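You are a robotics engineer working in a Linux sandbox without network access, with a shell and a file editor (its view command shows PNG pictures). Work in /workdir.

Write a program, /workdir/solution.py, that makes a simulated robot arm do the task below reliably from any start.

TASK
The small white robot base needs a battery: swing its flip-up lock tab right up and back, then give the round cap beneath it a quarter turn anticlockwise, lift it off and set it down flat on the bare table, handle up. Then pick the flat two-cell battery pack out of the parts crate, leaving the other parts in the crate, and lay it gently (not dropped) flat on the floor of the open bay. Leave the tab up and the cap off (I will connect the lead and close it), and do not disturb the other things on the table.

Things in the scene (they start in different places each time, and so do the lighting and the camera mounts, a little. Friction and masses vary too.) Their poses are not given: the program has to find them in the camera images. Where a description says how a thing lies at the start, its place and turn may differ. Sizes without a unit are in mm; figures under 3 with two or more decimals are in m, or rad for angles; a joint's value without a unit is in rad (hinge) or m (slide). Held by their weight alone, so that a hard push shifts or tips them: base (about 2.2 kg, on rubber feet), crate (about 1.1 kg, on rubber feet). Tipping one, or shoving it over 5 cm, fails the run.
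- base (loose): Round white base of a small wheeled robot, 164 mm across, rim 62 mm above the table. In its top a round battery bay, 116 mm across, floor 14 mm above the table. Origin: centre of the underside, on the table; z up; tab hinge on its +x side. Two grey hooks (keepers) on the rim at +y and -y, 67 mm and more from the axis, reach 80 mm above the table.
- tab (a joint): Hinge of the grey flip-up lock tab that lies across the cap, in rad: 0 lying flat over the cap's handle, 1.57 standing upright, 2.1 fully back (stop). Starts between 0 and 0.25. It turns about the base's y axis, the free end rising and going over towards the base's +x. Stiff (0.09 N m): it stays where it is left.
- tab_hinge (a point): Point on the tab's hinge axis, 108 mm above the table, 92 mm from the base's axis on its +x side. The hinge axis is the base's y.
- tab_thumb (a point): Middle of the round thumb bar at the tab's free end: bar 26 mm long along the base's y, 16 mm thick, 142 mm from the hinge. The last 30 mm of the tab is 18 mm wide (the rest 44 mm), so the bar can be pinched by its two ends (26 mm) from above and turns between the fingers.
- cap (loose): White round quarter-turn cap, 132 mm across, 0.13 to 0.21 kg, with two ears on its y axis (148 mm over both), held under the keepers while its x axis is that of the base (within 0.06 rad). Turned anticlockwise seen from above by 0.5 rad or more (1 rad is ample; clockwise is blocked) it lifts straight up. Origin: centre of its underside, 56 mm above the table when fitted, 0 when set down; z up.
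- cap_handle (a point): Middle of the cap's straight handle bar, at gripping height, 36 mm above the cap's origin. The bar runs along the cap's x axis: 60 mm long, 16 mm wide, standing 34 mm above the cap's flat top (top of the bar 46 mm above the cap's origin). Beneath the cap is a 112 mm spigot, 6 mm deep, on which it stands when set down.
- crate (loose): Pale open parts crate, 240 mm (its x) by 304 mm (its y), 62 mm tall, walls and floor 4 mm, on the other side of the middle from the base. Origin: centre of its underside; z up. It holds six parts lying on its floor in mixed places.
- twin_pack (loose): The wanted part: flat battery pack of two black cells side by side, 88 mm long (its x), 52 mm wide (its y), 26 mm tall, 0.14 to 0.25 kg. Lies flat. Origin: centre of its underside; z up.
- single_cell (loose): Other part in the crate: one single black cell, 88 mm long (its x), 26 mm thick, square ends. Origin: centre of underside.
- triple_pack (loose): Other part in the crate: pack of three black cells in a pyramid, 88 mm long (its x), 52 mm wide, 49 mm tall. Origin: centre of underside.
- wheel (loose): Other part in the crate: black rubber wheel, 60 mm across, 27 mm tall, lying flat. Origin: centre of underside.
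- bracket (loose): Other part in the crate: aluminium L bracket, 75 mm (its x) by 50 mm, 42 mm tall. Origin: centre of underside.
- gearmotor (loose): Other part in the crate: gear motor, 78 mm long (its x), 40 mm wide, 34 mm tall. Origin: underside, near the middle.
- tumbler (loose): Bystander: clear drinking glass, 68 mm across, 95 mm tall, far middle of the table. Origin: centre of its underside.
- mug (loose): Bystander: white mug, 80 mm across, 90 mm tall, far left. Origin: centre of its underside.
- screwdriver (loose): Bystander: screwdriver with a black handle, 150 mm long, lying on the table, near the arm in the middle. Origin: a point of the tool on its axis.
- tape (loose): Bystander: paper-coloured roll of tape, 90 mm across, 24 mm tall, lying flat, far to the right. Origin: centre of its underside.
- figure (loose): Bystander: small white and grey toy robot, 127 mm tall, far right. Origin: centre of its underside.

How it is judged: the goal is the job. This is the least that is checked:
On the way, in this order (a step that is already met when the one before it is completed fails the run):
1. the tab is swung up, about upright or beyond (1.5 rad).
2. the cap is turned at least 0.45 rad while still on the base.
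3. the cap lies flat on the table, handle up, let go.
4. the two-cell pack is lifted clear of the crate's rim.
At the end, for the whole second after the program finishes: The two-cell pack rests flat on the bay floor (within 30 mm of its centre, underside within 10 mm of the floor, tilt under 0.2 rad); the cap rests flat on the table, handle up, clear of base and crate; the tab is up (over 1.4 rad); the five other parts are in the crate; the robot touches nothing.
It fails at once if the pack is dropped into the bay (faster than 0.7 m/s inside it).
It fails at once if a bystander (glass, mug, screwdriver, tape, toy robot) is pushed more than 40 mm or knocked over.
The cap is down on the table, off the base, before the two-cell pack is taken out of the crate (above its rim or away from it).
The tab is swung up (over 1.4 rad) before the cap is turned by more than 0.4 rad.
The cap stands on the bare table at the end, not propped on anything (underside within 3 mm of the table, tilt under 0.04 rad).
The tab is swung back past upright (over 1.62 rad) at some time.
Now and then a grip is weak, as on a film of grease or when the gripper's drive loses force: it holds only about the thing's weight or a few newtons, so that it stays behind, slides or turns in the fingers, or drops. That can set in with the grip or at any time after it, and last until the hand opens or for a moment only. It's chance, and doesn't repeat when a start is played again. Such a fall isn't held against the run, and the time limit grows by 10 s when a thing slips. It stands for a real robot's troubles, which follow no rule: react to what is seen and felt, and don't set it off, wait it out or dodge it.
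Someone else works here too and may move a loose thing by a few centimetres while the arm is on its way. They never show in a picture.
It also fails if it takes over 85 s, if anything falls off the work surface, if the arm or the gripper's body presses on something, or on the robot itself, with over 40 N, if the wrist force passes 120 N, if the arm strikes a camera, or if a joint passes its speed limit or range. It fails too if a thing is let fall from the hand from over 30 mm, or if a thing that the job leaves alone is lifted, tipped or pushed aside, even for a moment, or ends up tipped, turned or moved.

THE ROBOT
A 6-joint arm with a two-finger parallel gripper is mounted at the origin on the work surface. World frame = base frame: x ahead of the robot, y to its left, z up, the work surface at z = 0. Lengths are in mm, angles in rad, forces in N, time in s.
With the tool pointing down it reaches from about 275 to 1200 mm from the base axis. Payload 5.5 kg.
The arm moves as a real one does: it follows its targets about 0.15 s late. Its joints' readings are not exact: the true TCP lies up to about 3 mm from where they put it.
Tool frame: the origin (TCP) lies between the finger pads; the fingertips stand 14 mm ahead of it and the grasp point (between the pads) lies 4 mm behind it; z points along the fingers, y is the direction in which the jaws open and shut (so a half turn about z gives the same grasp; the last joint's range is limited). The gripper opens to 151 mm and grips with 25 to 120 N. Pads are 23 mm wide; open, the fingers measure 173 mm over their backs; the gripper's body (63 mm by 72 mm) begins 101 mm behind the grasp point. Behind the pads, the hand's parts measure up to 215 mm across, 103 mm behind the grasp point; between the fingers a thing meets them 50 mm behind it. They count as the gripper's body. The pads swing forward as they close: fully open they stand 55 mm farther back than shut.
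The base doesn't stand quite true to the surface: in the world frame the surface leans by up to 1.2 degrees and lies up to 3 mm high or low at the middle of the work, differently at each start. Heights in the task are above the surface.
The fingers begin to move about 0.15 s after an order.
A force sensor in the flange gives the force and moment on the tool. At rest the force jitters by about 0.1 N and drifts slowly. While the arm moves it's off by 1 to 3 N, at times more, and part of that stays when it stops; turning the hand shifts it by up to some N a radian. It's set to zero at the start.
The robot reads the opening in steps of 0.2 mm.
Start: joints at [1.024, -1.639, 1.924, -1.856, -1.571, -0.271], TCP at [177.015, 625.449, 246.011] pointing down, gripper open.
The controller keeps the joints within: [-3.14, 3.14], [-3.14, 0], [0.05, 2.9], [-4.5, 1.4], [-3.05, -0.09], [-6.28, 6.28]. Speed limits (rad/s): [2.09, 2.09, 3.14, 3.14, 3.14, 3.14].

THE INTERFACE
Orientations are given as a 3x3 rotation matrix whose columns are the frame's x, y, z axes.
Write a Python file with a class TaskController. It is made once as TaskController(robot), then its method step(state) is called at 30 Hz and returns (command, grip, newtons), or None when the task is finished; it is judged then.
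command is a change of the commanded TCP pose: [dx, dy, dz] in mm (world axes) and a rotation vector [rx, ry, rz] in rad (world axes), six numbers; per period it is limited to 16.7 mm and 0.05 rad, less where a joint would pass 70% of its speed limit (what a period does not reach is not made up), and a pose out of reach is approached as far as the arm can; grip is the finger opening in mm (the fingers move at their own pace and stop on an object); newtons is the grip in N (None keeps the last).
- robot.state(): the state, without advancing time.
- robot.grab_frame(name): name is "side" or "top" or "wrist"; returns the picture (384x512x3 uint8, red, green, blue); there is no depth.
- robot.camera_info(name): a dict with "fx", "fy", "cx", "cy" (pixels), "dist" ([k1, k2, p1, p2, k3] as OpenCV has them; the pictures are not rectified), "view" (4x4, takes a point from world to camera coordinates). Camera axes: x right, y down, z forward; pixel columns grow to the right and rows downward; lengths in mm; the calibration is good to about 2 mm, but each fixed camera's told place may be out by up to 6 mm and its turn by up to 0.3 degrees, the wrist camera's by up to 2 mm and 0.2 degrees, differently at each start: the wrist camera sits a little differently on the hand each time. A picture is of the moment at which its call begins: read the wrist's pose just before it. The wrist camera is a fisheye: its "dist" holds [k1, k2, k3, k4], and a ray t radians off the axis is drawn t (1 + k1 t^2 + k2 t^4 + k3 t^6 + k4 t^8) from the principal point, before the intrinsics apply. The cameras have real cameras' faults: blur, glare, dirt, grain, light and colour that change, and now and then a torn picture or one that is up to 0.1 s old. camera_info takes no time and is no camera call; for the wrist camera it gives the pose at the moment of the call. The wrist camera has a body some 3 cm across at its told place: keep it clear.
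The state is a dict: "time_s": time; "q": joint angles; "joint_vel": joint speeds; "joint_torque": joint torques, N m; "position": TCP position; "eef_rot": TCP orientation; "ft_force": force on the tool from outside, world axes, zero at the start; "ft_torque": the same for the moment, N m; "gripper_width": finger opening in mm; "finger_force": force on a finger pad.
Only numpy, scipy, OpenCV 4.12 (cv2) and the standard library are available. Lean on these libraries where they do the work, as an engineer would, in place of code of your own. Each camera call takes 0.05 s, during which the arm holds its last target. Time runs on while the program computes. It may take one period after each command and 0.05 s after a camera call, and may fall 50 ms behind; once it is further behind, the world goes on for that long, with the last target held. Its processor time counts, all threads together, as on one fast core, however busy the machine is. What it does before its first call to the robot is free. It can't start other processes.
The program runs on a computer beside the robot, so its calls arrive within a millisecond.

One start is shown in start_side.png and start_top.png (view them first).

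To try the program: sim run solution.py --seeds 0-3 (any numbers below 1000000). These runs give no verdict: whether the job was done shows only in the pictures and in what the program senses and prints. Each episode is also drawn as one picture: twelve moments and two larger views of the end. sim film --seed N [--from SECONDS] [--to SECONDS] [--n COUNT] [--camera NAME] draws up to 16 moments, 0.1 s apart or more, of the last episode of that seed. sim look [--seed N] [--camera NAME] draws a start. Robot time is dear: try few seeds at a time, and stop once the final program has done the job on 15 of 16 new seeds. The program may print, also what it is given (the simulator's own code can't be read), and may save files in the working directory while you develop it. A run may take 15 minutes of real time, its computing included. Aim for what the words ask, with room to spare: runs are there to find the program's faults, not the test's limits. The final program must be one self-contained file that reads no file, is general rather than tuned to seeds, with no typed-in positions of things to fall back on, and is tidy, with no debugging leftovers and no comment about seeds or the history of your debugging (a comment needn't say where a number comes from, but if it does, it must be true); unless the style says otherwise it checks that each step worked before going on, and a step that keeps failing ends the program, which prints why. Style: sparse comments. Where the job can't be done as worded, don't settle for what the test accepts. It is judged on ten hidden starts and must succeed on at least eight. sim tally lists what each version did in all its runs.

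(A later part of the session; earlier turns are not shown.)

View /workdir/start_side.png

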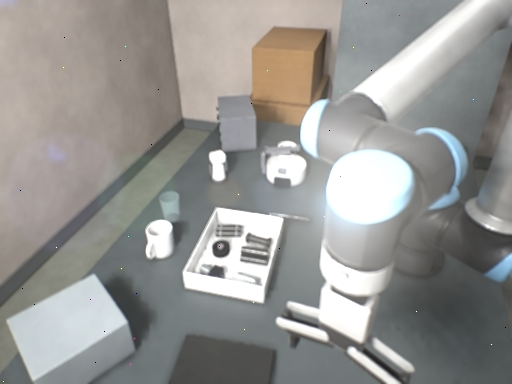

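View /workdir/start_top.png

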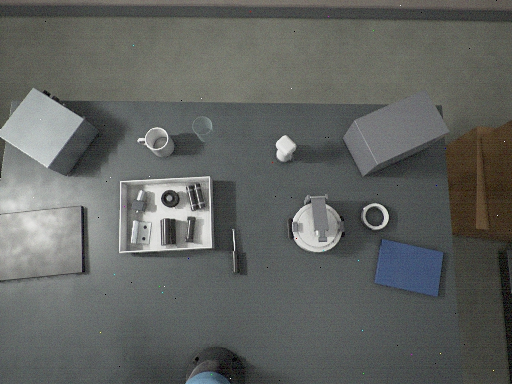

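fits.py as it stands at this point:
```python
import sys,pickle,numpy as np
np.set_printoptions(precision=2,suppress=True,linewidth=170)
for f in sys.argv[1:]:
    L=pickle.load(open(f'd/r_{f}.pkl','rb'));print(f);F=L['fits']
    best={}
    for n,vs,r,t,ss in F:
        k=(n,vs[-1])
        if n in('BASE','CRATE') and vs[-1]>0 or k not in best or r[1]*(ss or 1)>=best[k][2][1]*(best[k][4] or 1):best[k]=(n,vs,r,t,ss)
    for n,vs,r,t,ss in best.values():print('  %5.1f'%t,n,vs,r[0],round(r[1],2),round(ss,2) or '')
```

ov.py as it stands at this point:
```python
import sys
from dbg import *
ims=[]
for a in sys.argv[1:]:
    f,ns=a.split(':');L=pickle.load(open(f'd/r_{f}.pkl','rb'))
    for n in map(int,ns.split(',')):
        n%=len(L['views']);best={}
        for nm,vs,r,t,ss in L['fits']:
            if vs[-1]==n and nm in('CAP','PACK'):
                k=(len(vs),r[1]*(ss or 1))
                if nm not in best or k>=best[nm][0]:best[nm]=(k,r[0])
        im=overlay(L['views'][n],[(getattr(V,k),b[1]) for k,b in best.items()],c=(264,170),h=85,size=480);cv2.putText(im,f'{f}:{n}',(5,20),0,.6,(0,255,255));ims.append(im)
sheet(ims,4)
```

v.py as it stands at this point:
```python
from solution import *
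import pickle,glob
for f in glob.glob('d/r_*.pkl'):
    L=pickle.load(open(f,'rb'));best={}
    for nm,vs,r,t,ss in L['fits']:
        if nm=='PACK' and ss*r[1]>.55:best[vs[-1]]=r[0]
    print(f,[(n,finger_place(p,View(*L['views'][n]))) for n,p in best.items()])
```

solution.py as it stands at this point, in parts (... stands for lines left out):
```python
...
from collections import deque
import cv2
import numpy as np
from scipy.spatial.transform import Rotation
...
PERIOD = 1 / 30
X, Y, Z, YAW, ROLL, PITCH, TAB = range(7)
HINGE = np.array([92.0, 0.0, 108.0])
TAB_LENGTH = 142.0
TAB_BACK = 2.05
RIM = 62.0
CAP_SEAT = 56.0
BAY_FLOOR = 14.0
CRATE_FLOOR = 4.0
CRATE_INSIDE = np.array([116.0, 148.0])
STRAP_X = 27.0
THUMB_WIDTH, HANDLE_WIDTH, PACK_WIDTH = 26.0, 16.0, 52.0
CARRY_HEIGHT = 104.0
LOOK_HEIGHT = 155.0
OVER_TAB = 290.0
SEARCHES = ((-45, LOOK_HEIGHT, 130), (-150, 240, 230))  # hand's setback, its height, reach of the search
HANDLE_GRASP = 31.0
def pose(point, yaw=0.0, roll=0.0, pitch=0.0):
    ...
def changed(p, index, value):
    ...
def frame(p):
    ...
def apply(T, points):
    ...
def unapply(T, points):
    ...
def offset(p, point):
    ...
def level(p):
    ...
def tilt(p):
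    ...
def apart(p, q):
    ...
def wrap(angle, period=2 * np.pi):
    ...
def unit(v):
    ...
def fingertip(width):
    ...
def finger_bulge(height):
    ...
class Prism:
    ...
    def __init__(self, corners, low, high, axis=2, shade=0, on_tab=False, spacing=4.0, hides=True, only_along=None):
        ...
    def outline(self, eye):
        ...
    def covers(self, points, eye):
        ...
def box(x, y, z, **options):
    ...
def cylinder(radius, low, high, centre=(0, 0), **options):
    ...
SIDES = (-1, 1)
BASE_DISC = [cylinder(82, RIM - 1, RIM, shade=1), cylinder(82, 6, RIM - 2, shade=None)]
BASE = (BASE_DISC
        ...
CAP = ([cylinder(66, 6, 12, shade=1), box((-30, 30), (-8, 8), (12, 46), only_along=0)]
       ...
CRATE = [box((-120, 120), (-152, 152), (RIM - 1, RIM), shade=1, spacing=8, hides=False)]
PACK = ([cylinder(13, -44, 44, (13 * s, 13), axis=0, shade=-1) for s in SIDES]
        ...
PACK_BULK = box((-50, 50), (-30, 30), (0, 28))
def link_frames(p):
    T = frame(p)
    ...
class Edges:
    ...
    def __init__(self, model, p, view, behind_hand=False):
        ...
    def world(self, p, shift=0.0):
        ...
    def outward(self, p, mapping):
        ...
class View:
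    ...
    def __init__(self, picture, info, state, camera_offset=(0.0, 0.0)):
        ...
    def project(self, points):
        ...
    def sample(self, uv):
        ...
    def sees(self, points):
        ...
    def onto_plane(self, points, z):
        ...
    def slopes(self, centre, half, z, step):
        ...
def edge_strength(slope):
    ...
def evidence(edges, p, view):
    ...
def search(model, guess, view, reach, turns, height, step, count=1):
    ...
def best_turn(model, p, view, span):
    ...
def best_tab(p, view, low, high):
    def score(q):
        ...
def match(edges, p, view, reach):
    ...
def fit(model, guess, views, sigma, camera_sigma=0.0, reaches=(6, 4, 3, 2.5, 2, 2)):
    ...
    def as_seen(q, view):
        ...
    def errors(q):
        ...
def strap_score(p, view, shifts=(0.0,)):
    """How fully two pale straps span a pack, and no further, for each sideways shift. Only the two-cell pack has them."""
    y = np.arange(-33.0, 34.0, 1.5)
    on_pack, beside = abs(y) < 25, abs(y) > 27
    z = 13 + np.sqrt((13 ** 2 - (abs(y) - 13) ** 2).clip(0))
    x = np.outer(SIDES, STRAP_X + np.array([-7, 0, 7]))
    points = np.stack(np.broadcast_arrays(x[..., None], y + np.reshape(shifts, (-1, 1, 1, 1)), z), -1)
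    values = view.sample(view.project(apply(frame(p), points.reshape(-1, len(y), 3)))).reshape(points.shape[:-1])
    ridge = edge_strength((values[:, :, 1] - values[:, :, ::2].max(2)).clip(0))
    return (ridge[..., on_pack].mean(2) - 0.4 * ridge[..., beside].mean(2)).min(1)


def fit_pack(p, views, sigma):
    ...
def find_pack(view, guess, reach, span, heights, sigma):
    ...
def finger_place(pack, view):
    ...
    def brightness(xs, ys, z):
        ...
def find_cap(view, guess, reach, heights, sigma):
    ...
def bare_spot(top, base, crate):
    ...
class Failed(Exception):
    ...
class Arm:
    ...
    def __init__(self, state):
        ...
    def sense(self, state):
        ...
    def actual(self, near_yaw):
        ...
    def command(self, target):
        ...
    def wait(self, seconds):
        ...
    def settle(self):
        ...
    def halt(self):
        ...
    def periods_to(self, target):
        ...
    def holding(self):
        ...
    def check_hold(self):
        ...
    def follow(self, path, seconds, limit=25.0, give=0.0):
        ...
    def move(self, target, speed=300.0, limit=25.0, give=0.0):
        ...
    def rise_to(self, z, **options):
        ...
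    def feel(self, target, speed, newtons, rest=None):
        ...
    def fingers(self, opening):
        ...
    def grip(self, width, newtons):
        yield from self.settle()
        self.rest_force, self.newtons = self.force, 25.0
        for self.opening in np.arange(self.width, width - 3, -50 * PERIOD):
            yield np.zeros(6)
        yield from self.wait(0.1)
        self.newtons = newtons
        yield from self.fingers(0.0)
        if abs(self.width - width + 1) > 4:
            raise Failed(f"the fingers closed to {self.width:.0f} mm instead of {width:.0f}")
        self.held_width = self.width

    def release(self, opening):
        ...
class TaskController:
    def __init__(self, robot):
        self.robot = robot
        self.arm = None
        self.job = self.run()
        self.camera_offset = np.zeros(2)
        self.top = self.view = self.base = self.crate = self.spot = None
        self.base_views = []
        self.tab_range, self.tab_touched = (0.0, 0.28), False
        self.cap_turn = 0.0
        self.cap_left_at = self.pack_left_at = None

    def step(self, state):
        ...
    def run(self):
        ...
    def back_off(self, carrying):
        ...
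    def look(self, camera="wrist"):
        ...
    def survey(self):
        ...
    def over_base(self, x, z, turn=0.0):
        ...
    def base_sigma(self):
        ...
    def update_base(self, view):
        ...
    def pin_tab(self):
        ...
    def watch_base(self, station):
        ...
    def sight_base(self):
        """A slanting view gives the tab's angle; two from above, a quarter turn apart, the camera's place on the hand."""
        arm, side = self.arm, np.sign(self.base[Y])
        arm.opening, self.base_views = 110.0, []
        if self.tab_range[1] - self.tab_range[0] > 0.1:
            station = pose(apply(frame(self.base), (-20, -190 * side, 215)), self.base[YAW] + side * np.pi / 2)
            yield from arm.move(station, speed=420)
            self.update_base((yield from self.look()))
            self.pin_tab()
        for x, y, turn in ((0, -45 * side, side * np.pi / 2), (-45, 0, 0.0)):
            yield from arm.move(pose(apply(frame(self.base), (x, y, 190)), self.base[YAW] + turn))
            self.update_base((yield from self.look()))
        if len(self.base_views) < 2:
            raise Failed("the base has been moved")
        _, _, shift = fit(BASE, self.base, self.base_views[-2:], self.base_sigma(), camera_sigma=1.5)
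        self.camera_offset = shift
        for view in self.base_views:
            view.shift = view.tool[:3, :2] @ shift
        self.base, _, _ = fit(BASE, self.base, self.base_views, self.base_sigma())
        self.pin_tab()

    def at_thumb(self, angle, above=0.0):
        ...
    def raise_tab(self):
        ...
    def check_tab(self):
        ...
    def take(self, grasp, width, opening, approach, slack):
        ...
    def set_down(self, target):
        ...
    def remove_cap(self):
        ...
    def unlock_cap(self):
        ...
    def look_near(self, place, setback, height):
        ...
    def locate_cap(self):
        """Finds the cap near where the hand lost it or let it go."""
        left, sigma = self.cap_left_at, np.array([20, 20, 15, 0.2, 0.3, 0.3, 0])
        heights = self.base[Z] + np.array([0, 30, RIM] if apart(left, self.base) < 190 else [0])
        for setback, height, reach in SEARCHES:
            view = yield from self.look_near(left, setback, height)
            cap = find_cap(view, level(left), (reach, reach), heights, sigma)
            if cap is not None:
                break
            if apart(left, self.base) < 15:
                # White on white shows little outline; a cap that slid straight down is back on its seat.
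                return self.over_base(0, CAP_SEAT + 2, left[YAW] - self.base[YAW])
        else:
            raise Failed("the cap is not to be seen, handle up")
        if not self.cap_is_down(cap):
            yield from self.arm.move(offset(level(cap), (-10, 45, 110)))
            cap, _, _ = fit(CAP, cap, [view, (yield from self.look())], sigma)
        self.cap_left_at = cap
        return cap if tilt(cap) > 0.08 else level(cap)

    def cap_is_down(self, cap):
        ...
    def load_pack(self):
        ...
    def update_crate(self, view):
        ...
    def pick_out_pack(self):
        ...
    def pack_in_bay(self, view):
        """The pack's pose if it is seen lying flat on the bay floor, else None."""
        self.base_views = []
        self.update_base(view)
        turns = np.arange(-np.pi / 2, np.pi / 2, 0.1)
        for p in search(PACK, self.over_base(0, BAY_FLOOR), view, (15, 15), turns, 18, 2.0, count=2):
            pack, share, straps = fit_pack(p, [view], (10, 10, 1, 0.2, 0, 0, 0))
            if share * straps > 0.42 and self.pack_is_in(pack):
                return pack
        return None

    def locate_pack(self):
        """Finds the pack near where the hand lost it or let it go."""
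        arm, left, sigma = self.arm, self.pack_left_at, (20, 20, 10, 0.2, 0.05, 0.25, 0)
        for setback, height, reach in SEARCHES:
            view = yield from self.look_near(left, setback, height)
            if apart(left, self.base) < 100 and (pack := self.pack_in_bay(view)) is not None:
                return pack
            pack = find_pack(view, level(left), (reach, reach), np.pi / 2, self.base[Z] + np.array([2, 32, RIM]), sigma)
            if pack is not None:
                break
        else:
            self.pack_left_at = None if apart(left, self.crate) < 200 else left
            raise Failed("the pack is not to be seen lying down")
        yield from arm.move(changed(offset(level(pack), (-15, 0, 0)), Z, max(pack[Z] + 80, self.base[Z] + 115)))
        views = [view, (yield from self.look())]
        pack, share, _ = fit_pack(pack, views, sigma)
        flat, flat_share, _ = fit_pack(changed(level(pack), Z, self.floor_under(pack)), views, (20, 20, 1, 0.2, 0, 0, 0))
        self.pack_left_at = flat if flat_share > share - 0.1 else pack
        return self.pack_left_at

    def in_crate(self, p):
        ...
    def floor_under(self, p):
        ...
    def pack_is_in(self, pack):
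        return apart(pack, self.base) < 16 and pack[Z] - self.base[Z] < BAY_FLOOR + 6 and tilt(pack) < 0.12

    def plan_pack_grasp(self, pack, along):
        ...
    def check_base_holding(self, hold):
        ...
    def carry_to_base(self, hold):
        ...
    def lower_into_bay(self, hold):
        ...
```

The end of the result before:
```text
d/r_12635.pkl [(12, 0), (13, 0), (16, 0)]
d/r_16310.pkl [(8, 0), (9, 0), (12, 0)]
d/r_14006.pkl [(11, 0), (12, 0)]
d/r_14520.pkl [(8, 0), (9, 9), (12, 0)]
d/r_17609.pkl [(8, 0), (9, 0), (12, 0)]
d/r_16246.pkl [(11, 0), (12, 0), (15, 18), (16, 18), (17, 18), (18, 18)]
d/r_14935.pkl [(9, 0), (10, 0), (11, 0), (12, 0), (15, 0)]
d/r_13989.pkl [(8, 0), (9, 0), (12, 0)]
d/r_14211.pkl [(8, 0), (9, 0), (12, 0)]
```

```bash
cd /workdir; mk(){ (cat solution.py dev_tail.py inj.py; echo "PLAN=$1") > devi.py; }
mk "{'16246':['packlift'],'13989':['cap20','packbay'],'14211':['caplift','packcrate'],'16310':['movebase2','packrim'],'14520':['cap50']}"; sim run devi.py --seeds 2,4-7
```

```text
seed 2: ran (57.31 s, 1.89 s of it while the program computed)
  peaks (forces smoothed over 0.04 s; joint_speed as a share of its limit): {'wrist_N': 18.62, 'joint_speed': 0.49}
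  printed:
    id 16246
    down at 0.4
    cap in hand [  2.36  -1.65 -30.88] felt z 0.4
    cap in hand [  2.36  -1.65 -30.88] felt z 0.4
    along 0 pack in crate [  58.13 -102.59    2.8 ] 0.01 grasp [ 0.07  0.83 17.58  0.   -0.18  0.    0.  ] 58.0
    INJ packlift 38.6
    39.1 s, putting the pack in: the grip slipped (opening 41 mm)
    along 0 pack in crate [ 69.09 -94.69   2.54] 0.14 grasp [-0.02  0.44 16.63  0.   -0.12  0.    0.  ] 59.0
    down at 5.4
    pack in base [ 0.71  2.68 13.98] [ 0.01 -0.01  0.01]
    pack in base [ 0.71  2.68 13.98] [ 0.01 -0.01  0.01]
    Done: the pack lies in the bay, the tab is up and the cap is on the table.
    cam [ 2.72 -0.24]
seed 4: ran (56.41 s, 2.31 s of it while the program computed)
  peaks (forces smoothed over 0.04 s; joint_speed as a share of its limit): {'wrist_N': 16.13, 'joint_speed': 0.52}
  printed:
    id 13989
    INJ cap20 24.5
    25.0 s, taking the cap off: the grip slipped (opening 7 mm)
    down at 1.8
    cap in hand [  0.45  -0.35 -29.75] felt z 1.8
    cap in hand [  0.45  -0.35 -29.75] felt z 1.8
    along 0 pack in crate [ 55.57 -90.54   2.85] 0.24 grasp [-0.04  0.22 16.65  0.   -0.06  0.    0.  ] 59.0
    INJ packbay 51.0
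    51.5 s, putting the pack in: the grip slipped (opening 54 mm)
    pack in base [ 1.46 -8.   18.85] [-0.01  0.   -0.01]
    Done: the pack lies in the bay, the tab is up and the cap is on the table.
    cam [1.22 0.47]
seed 5: ran (68.81 s, 2.46 s of it while the program computed)
  peaks (forces smoothed over 0.04 s; joint_speed as a share of its limit): {'wrist_N': 11.29, 'joint_speed': 0.56}
  printed:
    id 14211
    INJ caplift 25.2
    25.7 s, taking the cap off: the grip slipped (opening 7 mm)
    down at -1.8
    cap in hand [  0.03  -0.46 -29.24] felt z -1.8
    cap in hand [  0.03  -0.46 -29.24] felt z -1.8
    along 0 pack in crate [-55.24  -4.32   3.02] -0.0 grasp [ 0.    0.   13.66  0.    0.    0.    0.  ] 62.0
    INJ packcrate 50.0
    50.5 s, putting the pack in: the grip slipped (opening 42 mm)
    along 0 pack in crate [-58.15 -36.98   3.4 ] -0.1 grasp [ 0.    0.   13.66  0.    0.    0.    0.  ] 62.0
    down at 0.5
    pack in base [-2.17  1.56 13.66] [-0.01 -0.01  0.  ]
    pack in base [-2.17  1.56 13.66] [-0.01 -0.01  0.  ]
    Done: the pack lies in the bay, the tab is up and the cap is on the table.
    cam [-0.24 -0.46]
seed 6: ran (45.06 s, 1.24 s of it while the program computed)
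  peaks (forces smoothed over 0.04 s; joint_speed as a share of its limit): {'wrist_N': 11.13, 'joint_speed': 0.45}
  printed:
    id 16310
    down at 3.3
    cap in hand [  1.49  -0.69 -31.91] felt z 3.3
    cap in hand [  1.49  -0.69 -31.91] felt z 3.3
    along 0 pack in crate [55.33 94.45  3.27] -0.16 grasp [-0.09 -0.43 16.63  0.    0.12  0.    0.  ] 59.0
    INJ movebase2
    INJ packrim 40.9
    41.5 s, putting the pack in: the grip slipped (opening 42 mm)
    pack in base [-0.24 -5.78 13.55] [ 0.08 -0.   -0.02]
    pack in base [-0.24 -5.78 13.55] [ 0.08 -0.   -0.02]
    Done: the pack lies in the bay, the tab is up and the cap is on the table.
    cam [1.41 0.12]
seed 7: ran (57.35 s, 0.93 s of it while the program computed)
  peaks (forces smoothed over 0.04 s; joint_speed as a share of its limit): {'wrist_N': 31.46, 'joint_speed': 0.45}
  printed:
    id 14520
    INJ cap50 25.8
    26.3 s, taking the cap off: the grip slipped (opening 6 mm)
    33.9 s, taking the cap off: the fingers closed to 0 mm instead of 16
    41.1 s, taking the cap off: the fingers closed to 0 mm instead of 16
    48.1 s, taking the cap off: the fingers closed to 0 mm instead of 16
    55.0 s, taking the cap off: the fingers closed to 0 mm instead of 16
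    Stopped: taking the cap off kept failing.
    cam [1.59 0.73]
seed 2 drawn, picture: /workdir/pics/film_26_2.png
seed 4 drawn, picture: /workdir/pics/film_26_4.png
seed 5 drawn, picture: /workdir/pics/film_26_5.png
seed 6 drawn, picture: /workdir/pics/film_26_6.png
seed 7 drawn, picture: /workdir/pics/film_26_7.png
5 run
```

```bash
cd /workdir; python3 fits.py 14520 13989| grep -v CRATE | grep -v 'BASE'; python3 ov.py 14520:7,8,9,10 13989:7,8,-2,-1
```

View /workdir/m.png

```text
14520
   28.2 CAP [7] [ 405.73 -432.85   25.54    0.82   -0.07    0.4     0.  ] 0.68 
   29.6 CAP [7, 8] [ 405.63 -433.43   22.2     0.84   -0.04    0.38    0.  ] 0.49 
   36.1 CAP [9] [ 408.81 -449.79   24.02    0.82   -0.      0.01    0.  ] 0.76 
   37.0 CAP [9, 10] [ 408.75 -449.85   23.79    0.82   -0.      0.01    0.  ] 0.75 
   43.1 CAP [11] [ 416.86 -458.43   23.93    0.82   -0.02    0.02    0.  ] 0.76 
   44.1 CAP [11, 12] [ 416.7  -458.49   24.1     0.82   -0.01    0.01    0.  ] 0.75 
   50.1 CAP [13] [ 423.55 -466.15   23.22    0.81   -0.02    0.02    0.  ] 0.76 
   51.1 CAP [13, 14] [ 423.37 -466.17   23.65    0.81   -0.01    0.02    0.  ] 0.75 
13989
   26.9 CAP [7] [357.12 335.76   3.87   1.03   0.02   0.03   0.  ] 0.92 
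   28.2 CAP [7, 8] [356.39 335.51   2.42   1.03  -0.02   0.04   0.  ] 0.89 
   38.9 CAP [9] [287.5  308.51   4.68   1.04   0.01   0.03   0.  ] 0.99 
   41.2 PACK [10] [ 548.31 -263.46    7.2     0.16    0.      0.      0.  ] 0.98 0.89
   42.8 PACK [11] [ 548.46 -262.6     6.      0.16   -0.      0.      0.  ] 1.0 0.89
   53.2 PACK [14] [525.51 335.01  28.91  -0.44  -0.    -0.14   0.  ] 0.81 0.85
   55.0 PACK [14, 15] [521.18 336.24  19.58  -0.43  -0.    -0.01   0.  ] 0.87 0.84
```

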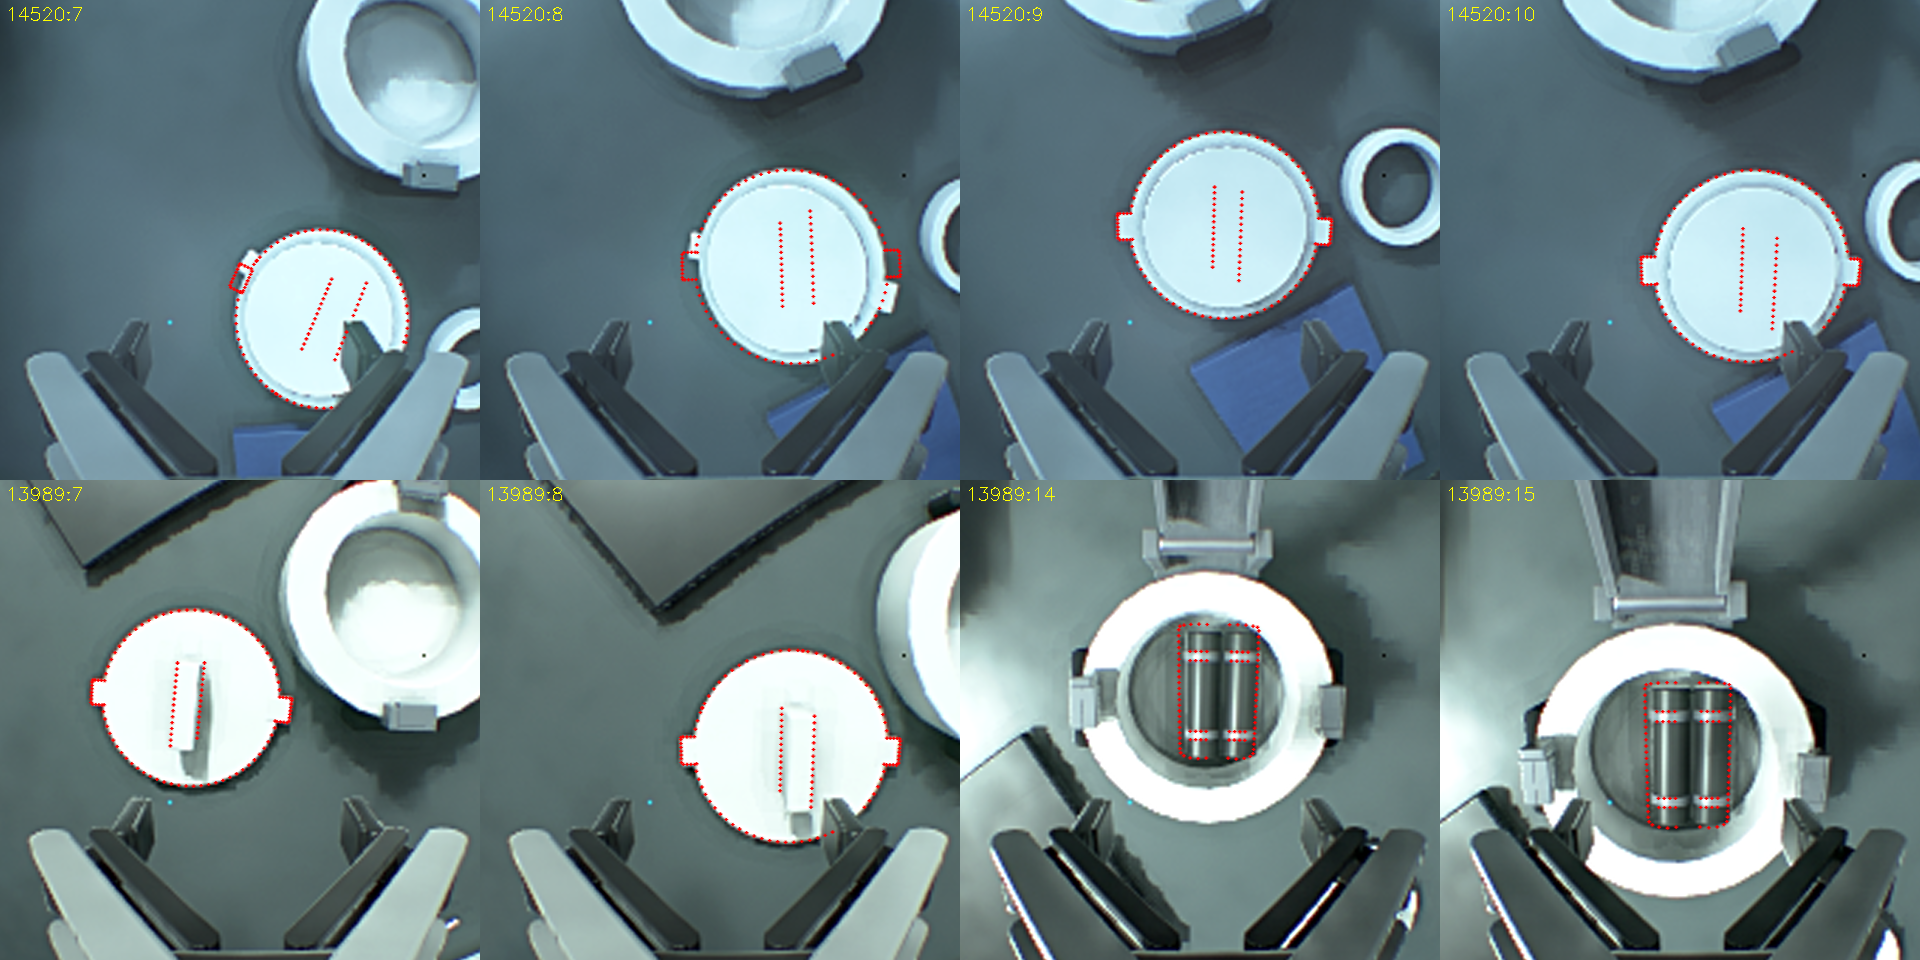

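```bash
cd /workdir; cat > v.py <<'E'
from solution import *
import pickle,glob
np.set_printoptions(precision=2,suppress=True,linewidth=170)
for f in glob.glob('d/r_*.pkl'):
    L=pickle.load(open(f,'rb'));n,b=[(vs[-1],r[0]) for nm,vs,r,t,ss in L['fits'] if nm=='BASE'][-1]
    v=View(*L['views'][n]);out=[]
    for z,pt in ((14,0),(62,0),(38,.5)):
        g=pose(apply(frame(b),(0,0,z)),b[YAW],0,pt)
        for p in ([g] if z==14 else [])+search(PACK,g,v,(15,15),np.arange(-1.57,1.57,.1),18,2.,2):
            k,sh,ss=fit_pack(p,[v],(10,10,1,.2,0,0,0));out.append('%d:%.2f/%.2f/%d'%(z,sh,ss,apart(k,b)))
    print(f,n,*out)
E
python3 v.py
```

```text
d/r_12635.pkl 16 14:0.93/0.90/0 14:0.93/0.90/0 62:0.33/0.02/28 38:0.70/0.68/9 38:0.33/0.06/28
d/r_16310.pkl 12 14:0.80/0.81/5 14:0.80/0.81/5 14:0.35/0.03/41 62:0.53/0.05/19 62:0.20/0.08/31 38:0.60/0.72/8 38:0.27/0.15/9
d/r_14006.pkl 16 14:0.21/0.01/45 14:0.22/0.02/30 14:0.19/0.00/45 62:0.23/0.03/45 62:0.26/0.00/11 38:0.31/0.01/34 38:0.25/-0.00/51
d/r_14520.pkl 6 14:0.22/0.02/34 14:0.33/0.03/16 14:0.22/0.01/36 62:0.19/-0.00/37 62:0.14/0.02/33 38:0.19/0.03/27 38:0.19/0.03/22
d/r_17609.pkl 12 14:0.64/0.89/1 14:0.64/0.89/1 14:0.44/0.03/22 62:0.17/0.01/33 62:0.39/0.11/5 38:0.77/0.66/9 38:0.77/0.67/9
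d/r_16246.pkl 14 14:0.65/0.84/2 14:0.65/0.84/2 14:0.65/0.84/2 62:0.38/0.08/25 62:0.34/0.49/10 38:0.72/0.71/8 38:0.38/0.20/13
d/r_14935.pkl 15 14:0.68/0.85/2 14:0.64/0.86/1 14:0.36/0.24/22 62:0.33/0.00/27 38:0.76/0.69/10 38:0.47/0.01/17
d/r_13989.pkl 14 14:0.67/0.90/9 14:0.40/0.25/15 14:0.34/0.37/14 62:0.39/0.03/44 62:0.27/0.01/22 38:0.72/0.80/10 38:0.73/0.80/10
d/r_14211.pkl 16 14:0.72/0.92/2 14:0.72/0.92/2 62:0.42/0.08/29 62:0.57/0.19/11 38:0.73/0.80/11 38:0.35/0.03/22
```

```bash
cd /workdir; cat > e5.py <<'E'
exec(open('ed.py').read())
rep('''        turns = np.arange(-np.pi / 2, np.pi / 2, 0.1)
        for p in search(PACK, self.over_base(0, BAY_FLOOR), view, (15, 15), turns, 18, 2.0, count=2):''','''        middle, turns = self.over_base(0, BAY_FLOOR), np.arange(-np.pi / 2, np.pi / 2, 0.1)
        for p in [middle] + search(PACK, middle, view, (15, 15), turns, 18, 2.0, count=2):''')
rep("if share * straps > 0.42 and self.pack_is_in(pack):","if share > 0.5 and straps > 0.75 and self.pack_is_in(pack):")
rep("BAY_FLOOR + 6 and","BAY_FLOOR + 8 and")
rep("self.pack_left_at = None if apart(left, self.crate) < 200 else left","self.pack_left_at = None")
rep('''            raise Failed("the cap is not to be seen, handle up")''','''            self.cap_left_at = changed(self.base, YAW, left[YAW])
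            raise Failed("the cap is not to be seen")''')
rep('''        self.cap_left_at = cap
''','''        self.cap_left_at = cap
        if apart(cap, self.base) > 160 and cap[Z] - self.base[Z] > 16 and tilt(cap) < 0.15:
            raise Failed("the cap lies upside down")
''')
rep('''        for self.opening in np.arange(self.width, width - 3, -50 * PERIOD):
''','''        for opening in np.arange(self.width, width - 3, -50 * PERIOD):
            self.opening = opening
''')
rep('''"""How fully two pale straps span a pack, and no further, for each sideways shift. Only the two-cell pack has them."""''','''"""How exactly two pale straps span a pack, for each sideways shift. Only the two-cell pack has them."""''')
rep('''"""A slanting view gives the tab's angle; two from above, a quarter turn apart, the camera's place on the hand."""''','''"""A slanting view gives the tab's angle; two overhead views a quarter turn apart, the camera's offset."""''')
rep('''        flat, flat_share, _ = fit_pack(changed(level(pack), Z, self.floor_under(pack)), views, (20, 20, 1, 0.2, 0, 0, 0))''','''        flat = changed(level(pack), Z, self.floor_under(pack))
        flat, flat_share, _ = fit_pack(flat, views, (20, 20, 1, 0.2, 0, 0, 0))''')
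open('solution.py','w').write(s)
E
python3 e5.py; awk 'length>120{print FILENAME": "FNR}' solution.py; wc -l solution.py; sed -n '/^# -* motion/,$p' solution.py
```

```text
981 solution.py
# ---------------------------------------------------------------- motion

class Failed(Exception):
    """A step did not work."""


class Arm:
    """Smooth, force-guarded motion of the commanded hand pose."""

    def __init__(self, state):
        self.forces = deque(maxlen=8)
        self.sense(state)
        self.target = self.actual(0.0)
        self.opening, self.newtons = state["gripper_width"], 40.0
        self.held_width = None
        self.rest_force = self.force

    def sense(self, state):
        self.state = state
        self.force, self.width = np.asarray(state["ft_force"]), state["gripper_width"]
        self.forces.append(self.force)

    def actual(self, near_yaw):
        yaw, pitch, roll = Rotation.from_matrix(self.state["eef_rot"] * np.array([1, -1, -1])).as_euler("ZYX")
        return pose(self.state["position"], near_yaw + wrap(yaw - near_yaw), roll, pitch)

    def command(self, target):
        turn = Rotation.from_matrix(frame(target)[:3, :3] @ frame(self.target)[:3, :3].T).as_rotvec()
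        change = np.r_[target[:3] - self.target[:3], turn]
        self.target = changed(target, TAB, 0.0)
        return change

    def wait(self, seconds):
        for _ in range(round(seconds / PERIOD)):
            yield np.zeros(6)

    def settle(self):
        yield from self.wait(0.15)
        for _ in range(20):
            if abs(self.state["joint_vel"]).max() < 0.012:
                break
            yield np.zeros(6)

    def halt(self):
        """Brings the target back to where the lagging arm is."""
        here = self.actual(self.target[YAW])
        while (size := self.periods_to(here)) > 1:
            yield self.command(self.target + (here - self.target) / size)
        yield self.command(here)

    def periods_to(self, target):
        change = target - self.target
        return max(np.linalg.norm(change[:3]) / 14, np.linalg.norm(change[3:6]) / 0.045)

    def holding(self):
        return self.held_width is not None and abs(self.width - self.held_width) < 3.5

    def check_hold(self):
        if self.held_width is not None and not self.holding():
            raise Failed(f"the grip slipped (opening {self.width:.0f} mm)")

    def follow(self, path, seconds, limit=25.0, give=0.0):
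        """Runs along path(0..1), giving way to side forces by up to `give` mm."""
        rest = self.force if self.held_width is None else self.rest_force
        given = np.zeros(3)
        n = int(seconds / PERIOD) + 1
        for u in np.arange(1, n + 1) / n:
            push = self.force - rest
            if np.linalg.norm(push) > limit:
                yield from self.halt()
                raise Failed(f"the hand met {np.linalg.norm(push):.0f} N")
            self.check_hold()
            excess = push - push.clip(-2.5, 2.5)
            given = (given + (0.4 * excess).clip(-5, 5) * PERIOD).clip(-give, give)
            target = path(u * u * (3 - 2 * u))
            yield self.command(np.r_[target[:3] + given, target[3:]])

    def move(self, target, speed=300.0, limit=25.0, give=0.0):
        start = self.target
        distance, turn = np.linalg.norm(target[:3] - start[:3]), np.linalg.norm(target[3:6] - start[3:6])
        seconds = max(1.5 * distance / speed, np.sqrt(6 * distance / 1500), 1.5 * turn / 1.35, np.sqrt(turn))
        yield from self.follow(lambda u: start + u * (target - start), seconds, limit, give)

    def rise_to(self, z, **options):
        if z > self.target[Z]:
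            yield from self.move(changed(self.target, Z, z), **options)

    def feel(self, target, speed, newtons, rest=None):
        """Creeps towards a target; stops and returns True when resisted (a sudden rise, or a rise above `rest`)."""
        start = self.target
        n = int(np.linalg.norm(target[:3] - start[:3]) / speed / PERIOD) + 1
        direction = unit(target[:3] - start[:3])
        for u in np.r_[np.arange(1, n + 1) / n, np.ones(4)]:
            if ((self.forces[0] if rest is None else rest) - self.force) @ direction > newtons:
                yield from self.halt()
                return True
            self.check_hold()
            yield self.command(start + u * (target - start))
        return False

    def fingers(self, opening):
        self.opening = opening
        yield from self.wait(0.25)
        for _ in range(45):
            before = self.width
            yield from self.wait(2 * PERIOD)
            if abs(self.width - before) < 0.25:
                break

    def grip(self, width, newtons):
        yield from self.settle()
        self.rest_force, self.newtons = self.force, 25.0
        for opening in np.arange(self.width, width - 3, -50 * PERIOD):
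            self.opening = opening
            yield np.zeros(6)
        yield from self.wait(0.1)
        self.newtons = newtons
        yield from self.fingers(0.0)
        if abs(self.width - width + 1) > 4:
            raise Failed(f"the fingers closed to {self.width:.0f} mm instead of {width:.0f}")
        self.held_width = self.width

    def release(self, opening):
        self.held_width = None
        yield from self.fingers(opening)


# ---------------------------------------------------------------- the job

class TaskController:
    def __init__(self, robot):
        self.robot = robot
        self.arm = None
        self.job = self.run()
        self.camera_offset = np.zeros(2)
        self.top = self.view = self.base = self.crate = self.spot = None
        self.base_views = []
        self.tab_range, self.tab_touched = (0.0, 0.28), False
        self.cap_turn = 0.0
        self.cap_left_at = self.pack_left_at = None

    def step(self, state):
        if self.arm is None:
            self.arm = Arm(state)
        self.arm.sense(state)
        command = next(self.job, None)
        return None if command is None else (command, self.arm.opening, self.arm.newtons)

    def run(self):
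        for name, step in (("finding the base and crate", self.survey), ("sighting the base", self.sight_base),
                           ("raising the tab", self.raise_tab), ("taking the cap off", self.remove_cap),
                           ("putting the pack in", self.load_pack)):
            for _ in range(5):
                try:
                    yield from step()
                    break
                except Failed as reason:
                    print(f"{self.arm.state['time_s']:.1f} s, {name}: {reason}")
                    yield from self.back_off(carrying=step != self.raise_tab)
            else:
                print(f"Stopped: {name} kept failing.")
                return
        print("Done: the pack lies in the bay, the tab is up and the cap is on the table.")

    def back_off(self, carrying):
        """Frees the hand after a failure. A load still held is lowered until it rests, not dropped."""
        arm = self.arm
        yield from arm.halt()
        try:
            if carrying and arm.holding():
                yield from arm.wait(0.3)
                yield from arm.feel(changed(arm.target, Z, self.base[Z] + 10), 30, 5)
        except Failed as reason:
            print(f"lowering: {reason}")
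        if arm.opening == 0:
            width = max(arm.width, arm.held_width or 0)
            yield from arm.release(width + (7 if width > 40 else 20))
        try:
            yield from arm.move(offset(arm.target, (0, 0, 45)), speed=120, limit=35)
        except Failed as reason:
            print(f"backing off: {reason}")

    def look(self, camera="wrist"):
        yield from self.arm.settle()
        info, state = self.robot.camera_info(camera), self.robot.state()
        a, b, c = (self.robot.grab_frame(camera) for _ in range(3))
        median = np.maximum(np.minimum(a, b), np.minimum(np.maximum(a, b), c))
        self.view = View(median, info, state, self.camera_offset)
        return self.view

    def survey(self):
        self.top = yield from self.look("top")
        middle, reach = pose((550, 0, 0)), (260, 520)
        start = search(CRATE, middle, self.top, reach, np.arange(-np.pi / 2, np.pi / 2, 0.06), RIM, 6.0)[0]
        self.crate, crate_share, _ = fit(CRATE, start, [self.top], (20, 20, 0, 0.1, 0, 0, 0))
        bases = [fit(BASE, best_turn(BASE, changed(p, TAB, 0.12), self.top, np.pi), [self.top],
                     (10, 10, 0, 0.1, 0, 0, 0.05))
                 for p in search(BASE_DISC, middle, self.top, reach, [0.0], RIM, 3.0, count=4)
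                 if apart(p, self.crate) > 190]
        if crate_share < 0.5 or not bases:
            raise Failed("they are not in the top camera's picture")
        self.base = max(bases, key=lambda b: b[1])[0]

    def over_base(self, x, z, turn=0.0):
        return pose(apply(frame(self.base), (x, 0, z)), self.base[YAW] + turn)

    def base_sigma(self):
        return 30, 30, 4, 0.3, 0.012, 0.012, np.ptp(self.tab_range) / 4

    def update_base(self, view):
        """Finds the base anew and pools the views since it last moved. Returns whether it has moved."""
        p = search(BASE_DISC, self.base, view, (70, 70), [0.0], RIM, 2.0)[0]
        p, _, _ = fit(BASE_DISC, p, [view], (10, 10, 3, 0, 0, 0, 0))
        p = best_tab(best_turn(BASE, p, view, 0.45), view, *self.tab_range)
        p, share, _ = fit(BASE, p, [view], self.base_sigma())
        if share < 0.4:
            raise Failed("the base is not to be seen")
        moved = apart(p, self.base) > 10 or abs(p[YAW] - self.base[YAW]) > 0.08
        self.base_views = ([] if moved else self.base_views[-2:]) + [view]
        if len(self.base_views) > 1:
            p, _, _ = fit(BASE, p, self.base_views, self.base_sigma())
        self.base = p
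        return moved

    def pin_tab(self):
        self.tab_range = (self.base[TAB] - 0.04, self.base[TAB] + 0.04)

    def watch_base(self, station):
        """Looks at the base from station() until it is where it was expected."""
        for _ in range(3):
            yield from self.arm.move(station())
            view = yield from self.look()
            if not self.update_base(view):
                return
        raise Failed("the base keeps moving")

    def sight_base(self):
        """A slanting view gives the tab's angle; two overhead views a quarter turn apart, the camera's offset."""
        arm, side = self.arm, np.sign(self.base[Y])
        arm.opening, self.base_views = 110.0, []
        if self.tab_range[1] - self.tab_range[0] > 0.1:
            station = pose(apply(frame(self.base), (-20, -190 * side, 215)), self.base[YAW] + side * np.pi / 2)
            yield from arm.move(station, speed=420)
            self.update_base((yield from self.look()))
            self.pin_tab()
        for x, y, turn in ((0, -45 * side, side * np.pi / 2), (-45, 0, 0.0)):
            yield from arm.move(pose(apply(frame(self.base), (x, y, 190)), self.base[YAW] + turn))
            self.update_base((yield from self.look()))
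        if len(self.base_views) < 2:
            raise Failed("the base has been moved")
        _, _, shift = fit(BASE, self.base, self.base_views[-2:], self.base_sigma(), camera_sigma=1.5)
        self.camera_offset = shift
        for view in self.base_views:
            view.shift = view.tool[:3, :2] @ shift
        self.base, _, _ = fit(BASE, self.base, self.base_views, self.base_sigma())
        self.pin_tab()

    def at_thumb(self, angle, above=0.0):
        """The hand's pose that holds the thumb bar near the fingertips."""
        thumb = apply(link_frames(changed(self.base, TAB, angle))[1], (-TAB_LENGTH, 0, 0))
        return pose(thumb + (0, 0, 1 + above), self.base[YAW])

    def raise_tab(self):
        arm = self.arm
        arm.opening = 50.0
        if self.tab_touched:
            yield from self.check_tab()
            if self.base[TAB] > TAB_BACK - 0.15:
                return
            yield from arm.move(changed(self.at_thumb(self.base[TAB]), Z, arm.target[Z]))
        yield from self.watch_base(lambda: self.at_thumb(self.base[TAB], above=38))
        start = self.base[TAB]
        if (yield from arm.feel(self.at_thumb(start), 35, 6)):
            raise Failed("the fingers came down on something")
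        self.tab_touched, self.base_views, self.tab_range = True, [], (max(start - 0.1, 0), TAB_BACK + 0.05)
        yield from arm.grip(THUMB_WIDTH, 25)
        yield from arm.follow(lambda u: self.at_thumb(start + u * (TAB_BACK - start)),
                              0.8 + 1.6 * (TAB_BACK - start), limit=35, give=8)
        yield from arm.settle()
        arm.check_hold()
        self.base[TAB], self.tab_range = TAB_BACK, (TAB_BACK - 0.4, TAB_BACK + 0.05)
        yield from arm.release(50)
        yield from self.check_tab()
        if self.base[TAB] < TAB_BACK - 0.15:
            raise Failed(f"the tab stands at {self.base[TAB]:.2f} rad")

    def check_tab(self):
        yield from self.arm.rise_to(self.base[Z] + OVER_TAB)
        yield from self.arm.move(self.over_base(-50, OVER_TAB))
        self.update_base((yield from self.look()))
        self.pin_tab()

    def take(self, grasp, width, opening, approach, slack):
        """Comes in along the hand's axis and grips; meeting something within `slack` mm of the grasp is allowed."""
        arm = self.arm
        arm.opening = opening
        yield from arm.move(offset(grasp, (0, 0, approach)), speed=200)
        yield from arm.settle()
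        if (yield from arm.feel(grasp, 25, 5)):
            if arm.target[Z] - grasp[Z] > slack:
                raise Failed("the fingers came down on something")
            yield from arm.move(offset(arm.target, (0, 0, 2)), limit=60)
        yield from arm.grip(width, 45)

    def set_down(self, target):
        """Lowers the load until it is felt to rest, slowly near the expected place."""
        if not (yield from self.arm.feel(offset(target, (0, 0, 8)), 40, 6)):
            yield from self.arm.feel(offset(target, (0, 0, -10)), 9, 3)

    def remove_cap(self):
        arm = self.arm
        if self.cap_left_at is None:
            yield from self.unlock_cap()
        else:
            cap = yield from self.locate_cap()
            if self.cap_is_down(cap):
                return
            yield from self.take(offset(cap, (0, 0, HANDLE_GRASP)), HANDLE_WIDTH, 50, 40, slack=14)
        if (yield from arm.feel(offset(arm.target, (0, 0, 8)), 20, 14, rest=arm.rest_force)):
            raise Failed("the cap is stuck")
        try:
            height = self.base[Z] + CARRY_HEIGHT + HANDLE_GRASP
            yield from arm.rise_to(max(height, arm.target[Z] + 25), speed=150)
            yield from arm.move(pose((*self.spot[:2], height), arm.target[YAW]))
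            down = pose(self.spot + (0, 0, HANDLE_GRASP), arm.target[YAW])
            yield from arm.move(offset(down, (0, 0, 32)))
            yield from arm.settle()
            yield from self.set_down(down)
        finally:
            self.cap_left_at = arm.actual(arm.target[YAW])
        yield from arm.release(44)
        if not self.cap_is_down((yield from self.locate_cap())):
            raise Failed("the cap does not lie flat on the bare table")

    def unlock_cap(self):
        """Grips the handle and completes the quarter turn."""
        arm = self.arm
        arm.opening = 44.0
        yield from self.watch_base(lambda: self.over_base(-25, LOOK_HEIGHT, self.cap_turn))
        self.base_views = []
        self.spot = bare_spot(self.top, self.base, self.crate)
        if self.spot is None:
            raise Failed("there is no bare table for the cap")
        yield from self.take(self.over_base(0, CAP_SEAT + HANDLE_GRASP, self.cap_turn), HANDLE_WIDTH, 44, 32, slack=10)
        try:
            yield from arm.move(changed(arm.target, YAW, self.base[YAW] + np.pi / 2), limit=35, give=3)
            yield from arm.settle()
        finally:
            self.cap_turn = arm.actual(arm.target[YAW])[YAW] - self.base[YAW]
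        arm.check_hold()

    def look_near(self, place, setback, height):
        yield from self.arm.rise_to(self.base[Z] + 115, speed=150)
        self.arm.opening = 90.0
        yield from self.arm.move(offset(changed(level(place), Z, self.base[Z]), (setback, 0, height)))
        return (yield from self.look())

    def locate_cap(self):
        """Finds the cap near where the hand lost it or let it go."""
        left, sigma = self.cap_left_at, np.array([20, 20, 15, 0.2, 0.3, 0.3, 0])
        heights = self.base[Z] + np.array([0, 30, RIM] if apart(left, self.base) < 190 else [0])
        for setback, height, reach in SEARCHES:
            view = yield from self.look_near(left, setback, height)
            cap = find_cap(view, level(left), (reach, reach), heights, sigma)
            if cap is not None:
                break
            if apart(left, self.base) < 15:
                # White on white shows little outline; a cap that slid straight down is back on its seat.
                return self.over_base(0, CAP_SEAT + 2, left[YAW] - self.base[YAW])
        else:
            self.cap_left_at = changed(self.base, YAW, left[YAW])
            raise Failed("the cap is not to be seen")
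        if not self.cap_is_down(cap):
            yield from self.arm.move(offset(level(cap), (-10, 45, 110)))
            cap, _, _ = fit(CAP, cap, [view, (yield from self.look())], sigma)
        self.cap_left_at = cap
        if apart(cap, self.base) > 160 and cap[Z] - self.base[Z] > 16 and tilt(cap) < 0.15:
            raise Failed("the cap lies upside down")
        return cap if tilt(cap) > 0.08 else level(cap)

    def cap_is_down(self, cap):
        return tilt(cap) < 0.08 and abs(cap[Z] - self.spot[Z]) < 14 and apart(cap, self.spot) < 25

    def load_pack(self):
        arm = self.arm
        pack = yield from (self.pick_out_pack() if self.pack_left_at is None else self.locate_pack())
        if self.pack_is_in(pack):
            return
        grasp, opening = self.plan_pack_grasp(pack, finger_place(pack, self.view))
        yield from self.take(grasp, PACK_WIDTH, opening, 45, slack=4)
        hold = unapply(frame(pack), arm.target[:3]) * (1, 0, 1)
        try:
            yield from arm.rise_to(max(self.base[Z], self.crate[Z], pack[Z] - 70) + CARRY_HEIGHT + hold[Z], speed=180)
            yield from self.carry_to_base(hold)
            yield from self.lower_into_bay(hold)
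        finally:
            self.pack_left_at = arm.actual(arm.target[YAW])
        yield from arm.release(PACK_WIDTH + 7)
        if not self.pack_is_in((yield from self.locate_pack())):
            raise Failed("the pack does not lie flat in the bay")

    def update_crate(self, view):
        start = search(CRATE, self.crate, view, (70, 70), np.arange(-0.3, 0.31, 0.05), RIM, 4.0)[0]
        crate, share, _ = fit(CRATE, start, [view], (20, 20, 6, 0.1, 0.012, 0.012, 0))
        if share < 0.5:
            raise Failed("the crate is not to be seen")
        self.crate = crate

    def pick_out_pack(self):
        """Finds the pack among the parts, then looks again from just above it until it stays put."""
        arm, sigma = self.arm, (20, 20, 1.5, 0.2, 0, 0, 0)
        arm.opening = 90.0
        yield from arm.rise_to(self.base[Z] + 125)
        yield from arm.move(offset(level(self.crate), (-85, 0, LOOK_HEIGHT)), speed=380)
        pack = None
        for _ in range(4):
            view = yield from self.look()
            self.update_crate(view)
            found = find_pack(view, self.crate, (100, 135), np.pi / 2, [self.crate[Z] + CRATE_FLOOR], sigma)
            if found is None:
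                raise Failed("the two-cell pack is not to be seen in the crate")
            found, _, _ = fit(PACK, changed(level(found), Z, self.floor_under(found)), [view], sigma, reaches=(2, 1.5))
            if pack is not None and apart(found, pack) < 6:
                return found
            pack = found
            yield from arm.move(offset(pack, (-35, 0, 95)))
        raise Failed("the pack keeps moving")

    def pack_in_bay(self, view):
        """The pack's pose if it is seen lying flat on the bay floor, else None."""
        self.base_views = []
        self.update_base(view)
        middle, turns = self.over_base(0, BAY_FLOOR), np.arange(-np.pi / 2, np.pi / 2, 0.1)
        for p in [middle] + search(PACK, middle, view, (15, 15), turns, 18, 2.0, count=2):
            pack, share, straps = fit_pack(p, [view], (10, 10, 1, 0.2, 0, 0, 0))
            if share > 0.5 and straps > 0.75 and self.pack_is_in(pack):
                return pack
        return None

    def locate_pack(self):
        """Finds the pack near where the hand lost it or let it go."""
        arm, left, sigma = self.arm, self.pack_left_at, (20, 20, 10, 0.2, 0.05, 0.25, 0)
        for setback, height, reach in SEARCHES:
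            view = yield from self.look_near(left, setback, height)
            if apart(left, self.base) < 100 and (pack := self.pack_in_bay(view)) is not None:
                return pack
            pack = find_pack(view, level(left), (reach, reach), np.pi / 2, self.base[Z] + np.array([2, 32, RIM]), sigma)
            if pack is not None:
                break
        else:
            self.pack_left_at = None
            raise Failed("the pack is not to be seen lying down")
        yield from arm.move(changed(offset(level(pack), (-15, 0, 0)), Z, max(pack[Z] + 80, self.base[Z] + 115)))
        views = [view, (yield from self.look())]
        pack, share, _ = fit_pack(pack, views, sigma)
        flat = changed(level(pack), Z, self.floor_under(pack))
        flat, flat_share, _ = fit_pack(flat, views, (20, 20, 1, 0.2, 0, 0, 0))
        self.pack_left_at = flat if flat_share > share - 0.1 else pack
        return self.pack_left_at

    def in_crate(self, p):
        return (abs(unapply(frame(self.crate), p[:3])[:2]) < CRATE_INSIDE).all()

    def floor_under(self, p):
        if self.in_crate(p):
            return offset(self.crate, (*unapply(frame(self.crate), p[:3])[:2], CRATE_FLOOR))[Z]
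        if apart(p, self.base) < 82:
            return self.base[Z] + (BAY_FLOOR if p[Z] - self.base[Z] < 45 else RIM)
        across = self.crate[:3] - self.base[:3]
        return self.base[Z] + across[Z] * ((p[:2] - self.base[:2]) @ across[:2]) / (across[:2] @ across[:2])

    def pack_is_in(self, pack):
        return apart(pack, self.base) < 16 and pack[Z] - self.base[Z] < BAY_FLOOR + 8 and tilt(pack) < 0.12

    def plan_pack_grasp(self, pack, along):
        """The deepest, straightest grasp at which the fingers' backs clear the crate's walls, and its opening."""
        crate = frame(self.crate)
        styles = ((4, 5, 0), (7, 3.5, 0), (7, 3.5, 0.06), (7, 3.5, 0.12), (8, 3, 0.18))
        for tips, gap, lean in styles[1:] if along else styles:
            opening = PACK_WIDTH + 2 * gap
            options = []
            for s in SIDES:
                grasp = offset(changed(offset(pack, (along, 0, 13)), ROLL, pack[ROLL] + s * lean),
                               (0, 0, tips - 13 + fingertip(PACK_WIDTH)))
                depth = self.crate[Z] + RIM - grasp[Z]
                half = opening / 2 + finger_bulge(depth + fingertip(opening))
                backs = apply(frame(grasp), [(13 * e, half * f, depth) for e in SIDES for f in SIDES])
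                options.append(((CRATE_INSIDE - abs(unapply(crate, backs)[:, :2])).min(), grasp))
            room, grasp = max(options, key=lambda option: option[0])
            if room > 2 or not self.in_crate(pack):
                break
        return grasp, opening

    def check_base_holding(self, hold):
        view = yield from self.look()
        self.arm.check_hold()
        view.held_pack = offset(self.arm.target, -hold)
        return self.update_base(view)

    def carry_to_base(self, hold):
        """Stops over the table beside the base, clear of the tab, to see where the base is now."""
        self.base_views = []
        local = unapply(frame(self.base), self.arm.target[:3])
        if np.hypot(local[X], local[Y]) > 190:
            beside = offset(self.over_base(-70, CARRY_HEIGHT + hold[Z]), (0, np.sign(local[Y]) * 160, 0))
            yield from self.arm.move(beside, speed=380)
            yield from self.check_base_holding(hold)

    def lower_into_bay(self, hold):
        """Starts afresh if the base has moved or the pack meets the rim."""
        arm = self.arm
        for _ in range(4):
            yield from arm.move(self.over_base(hold[X], CARRY_HEIGHT + hold[Z]))
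            if (yield from self.check_base_holding(hold)):
                continue
            yield from arm.move(self.over_base(hold[X], RIM + 18 + hold[Z]))
            yield from arm.settle()
            floor = self.over_base(hold[X], BAY_FLOOR + hold[Z])
            yield from self.set_down(floor)
            if arm.target[Z] - floor[Z] < 24:
                return
            self.base_views = []
            yield from arm.rise_to(self.base[Z] + CARRY_HEIGHT + hold[Z], speed=150, limit=60)
        raise Failed("the pack does not go into the bay")
```

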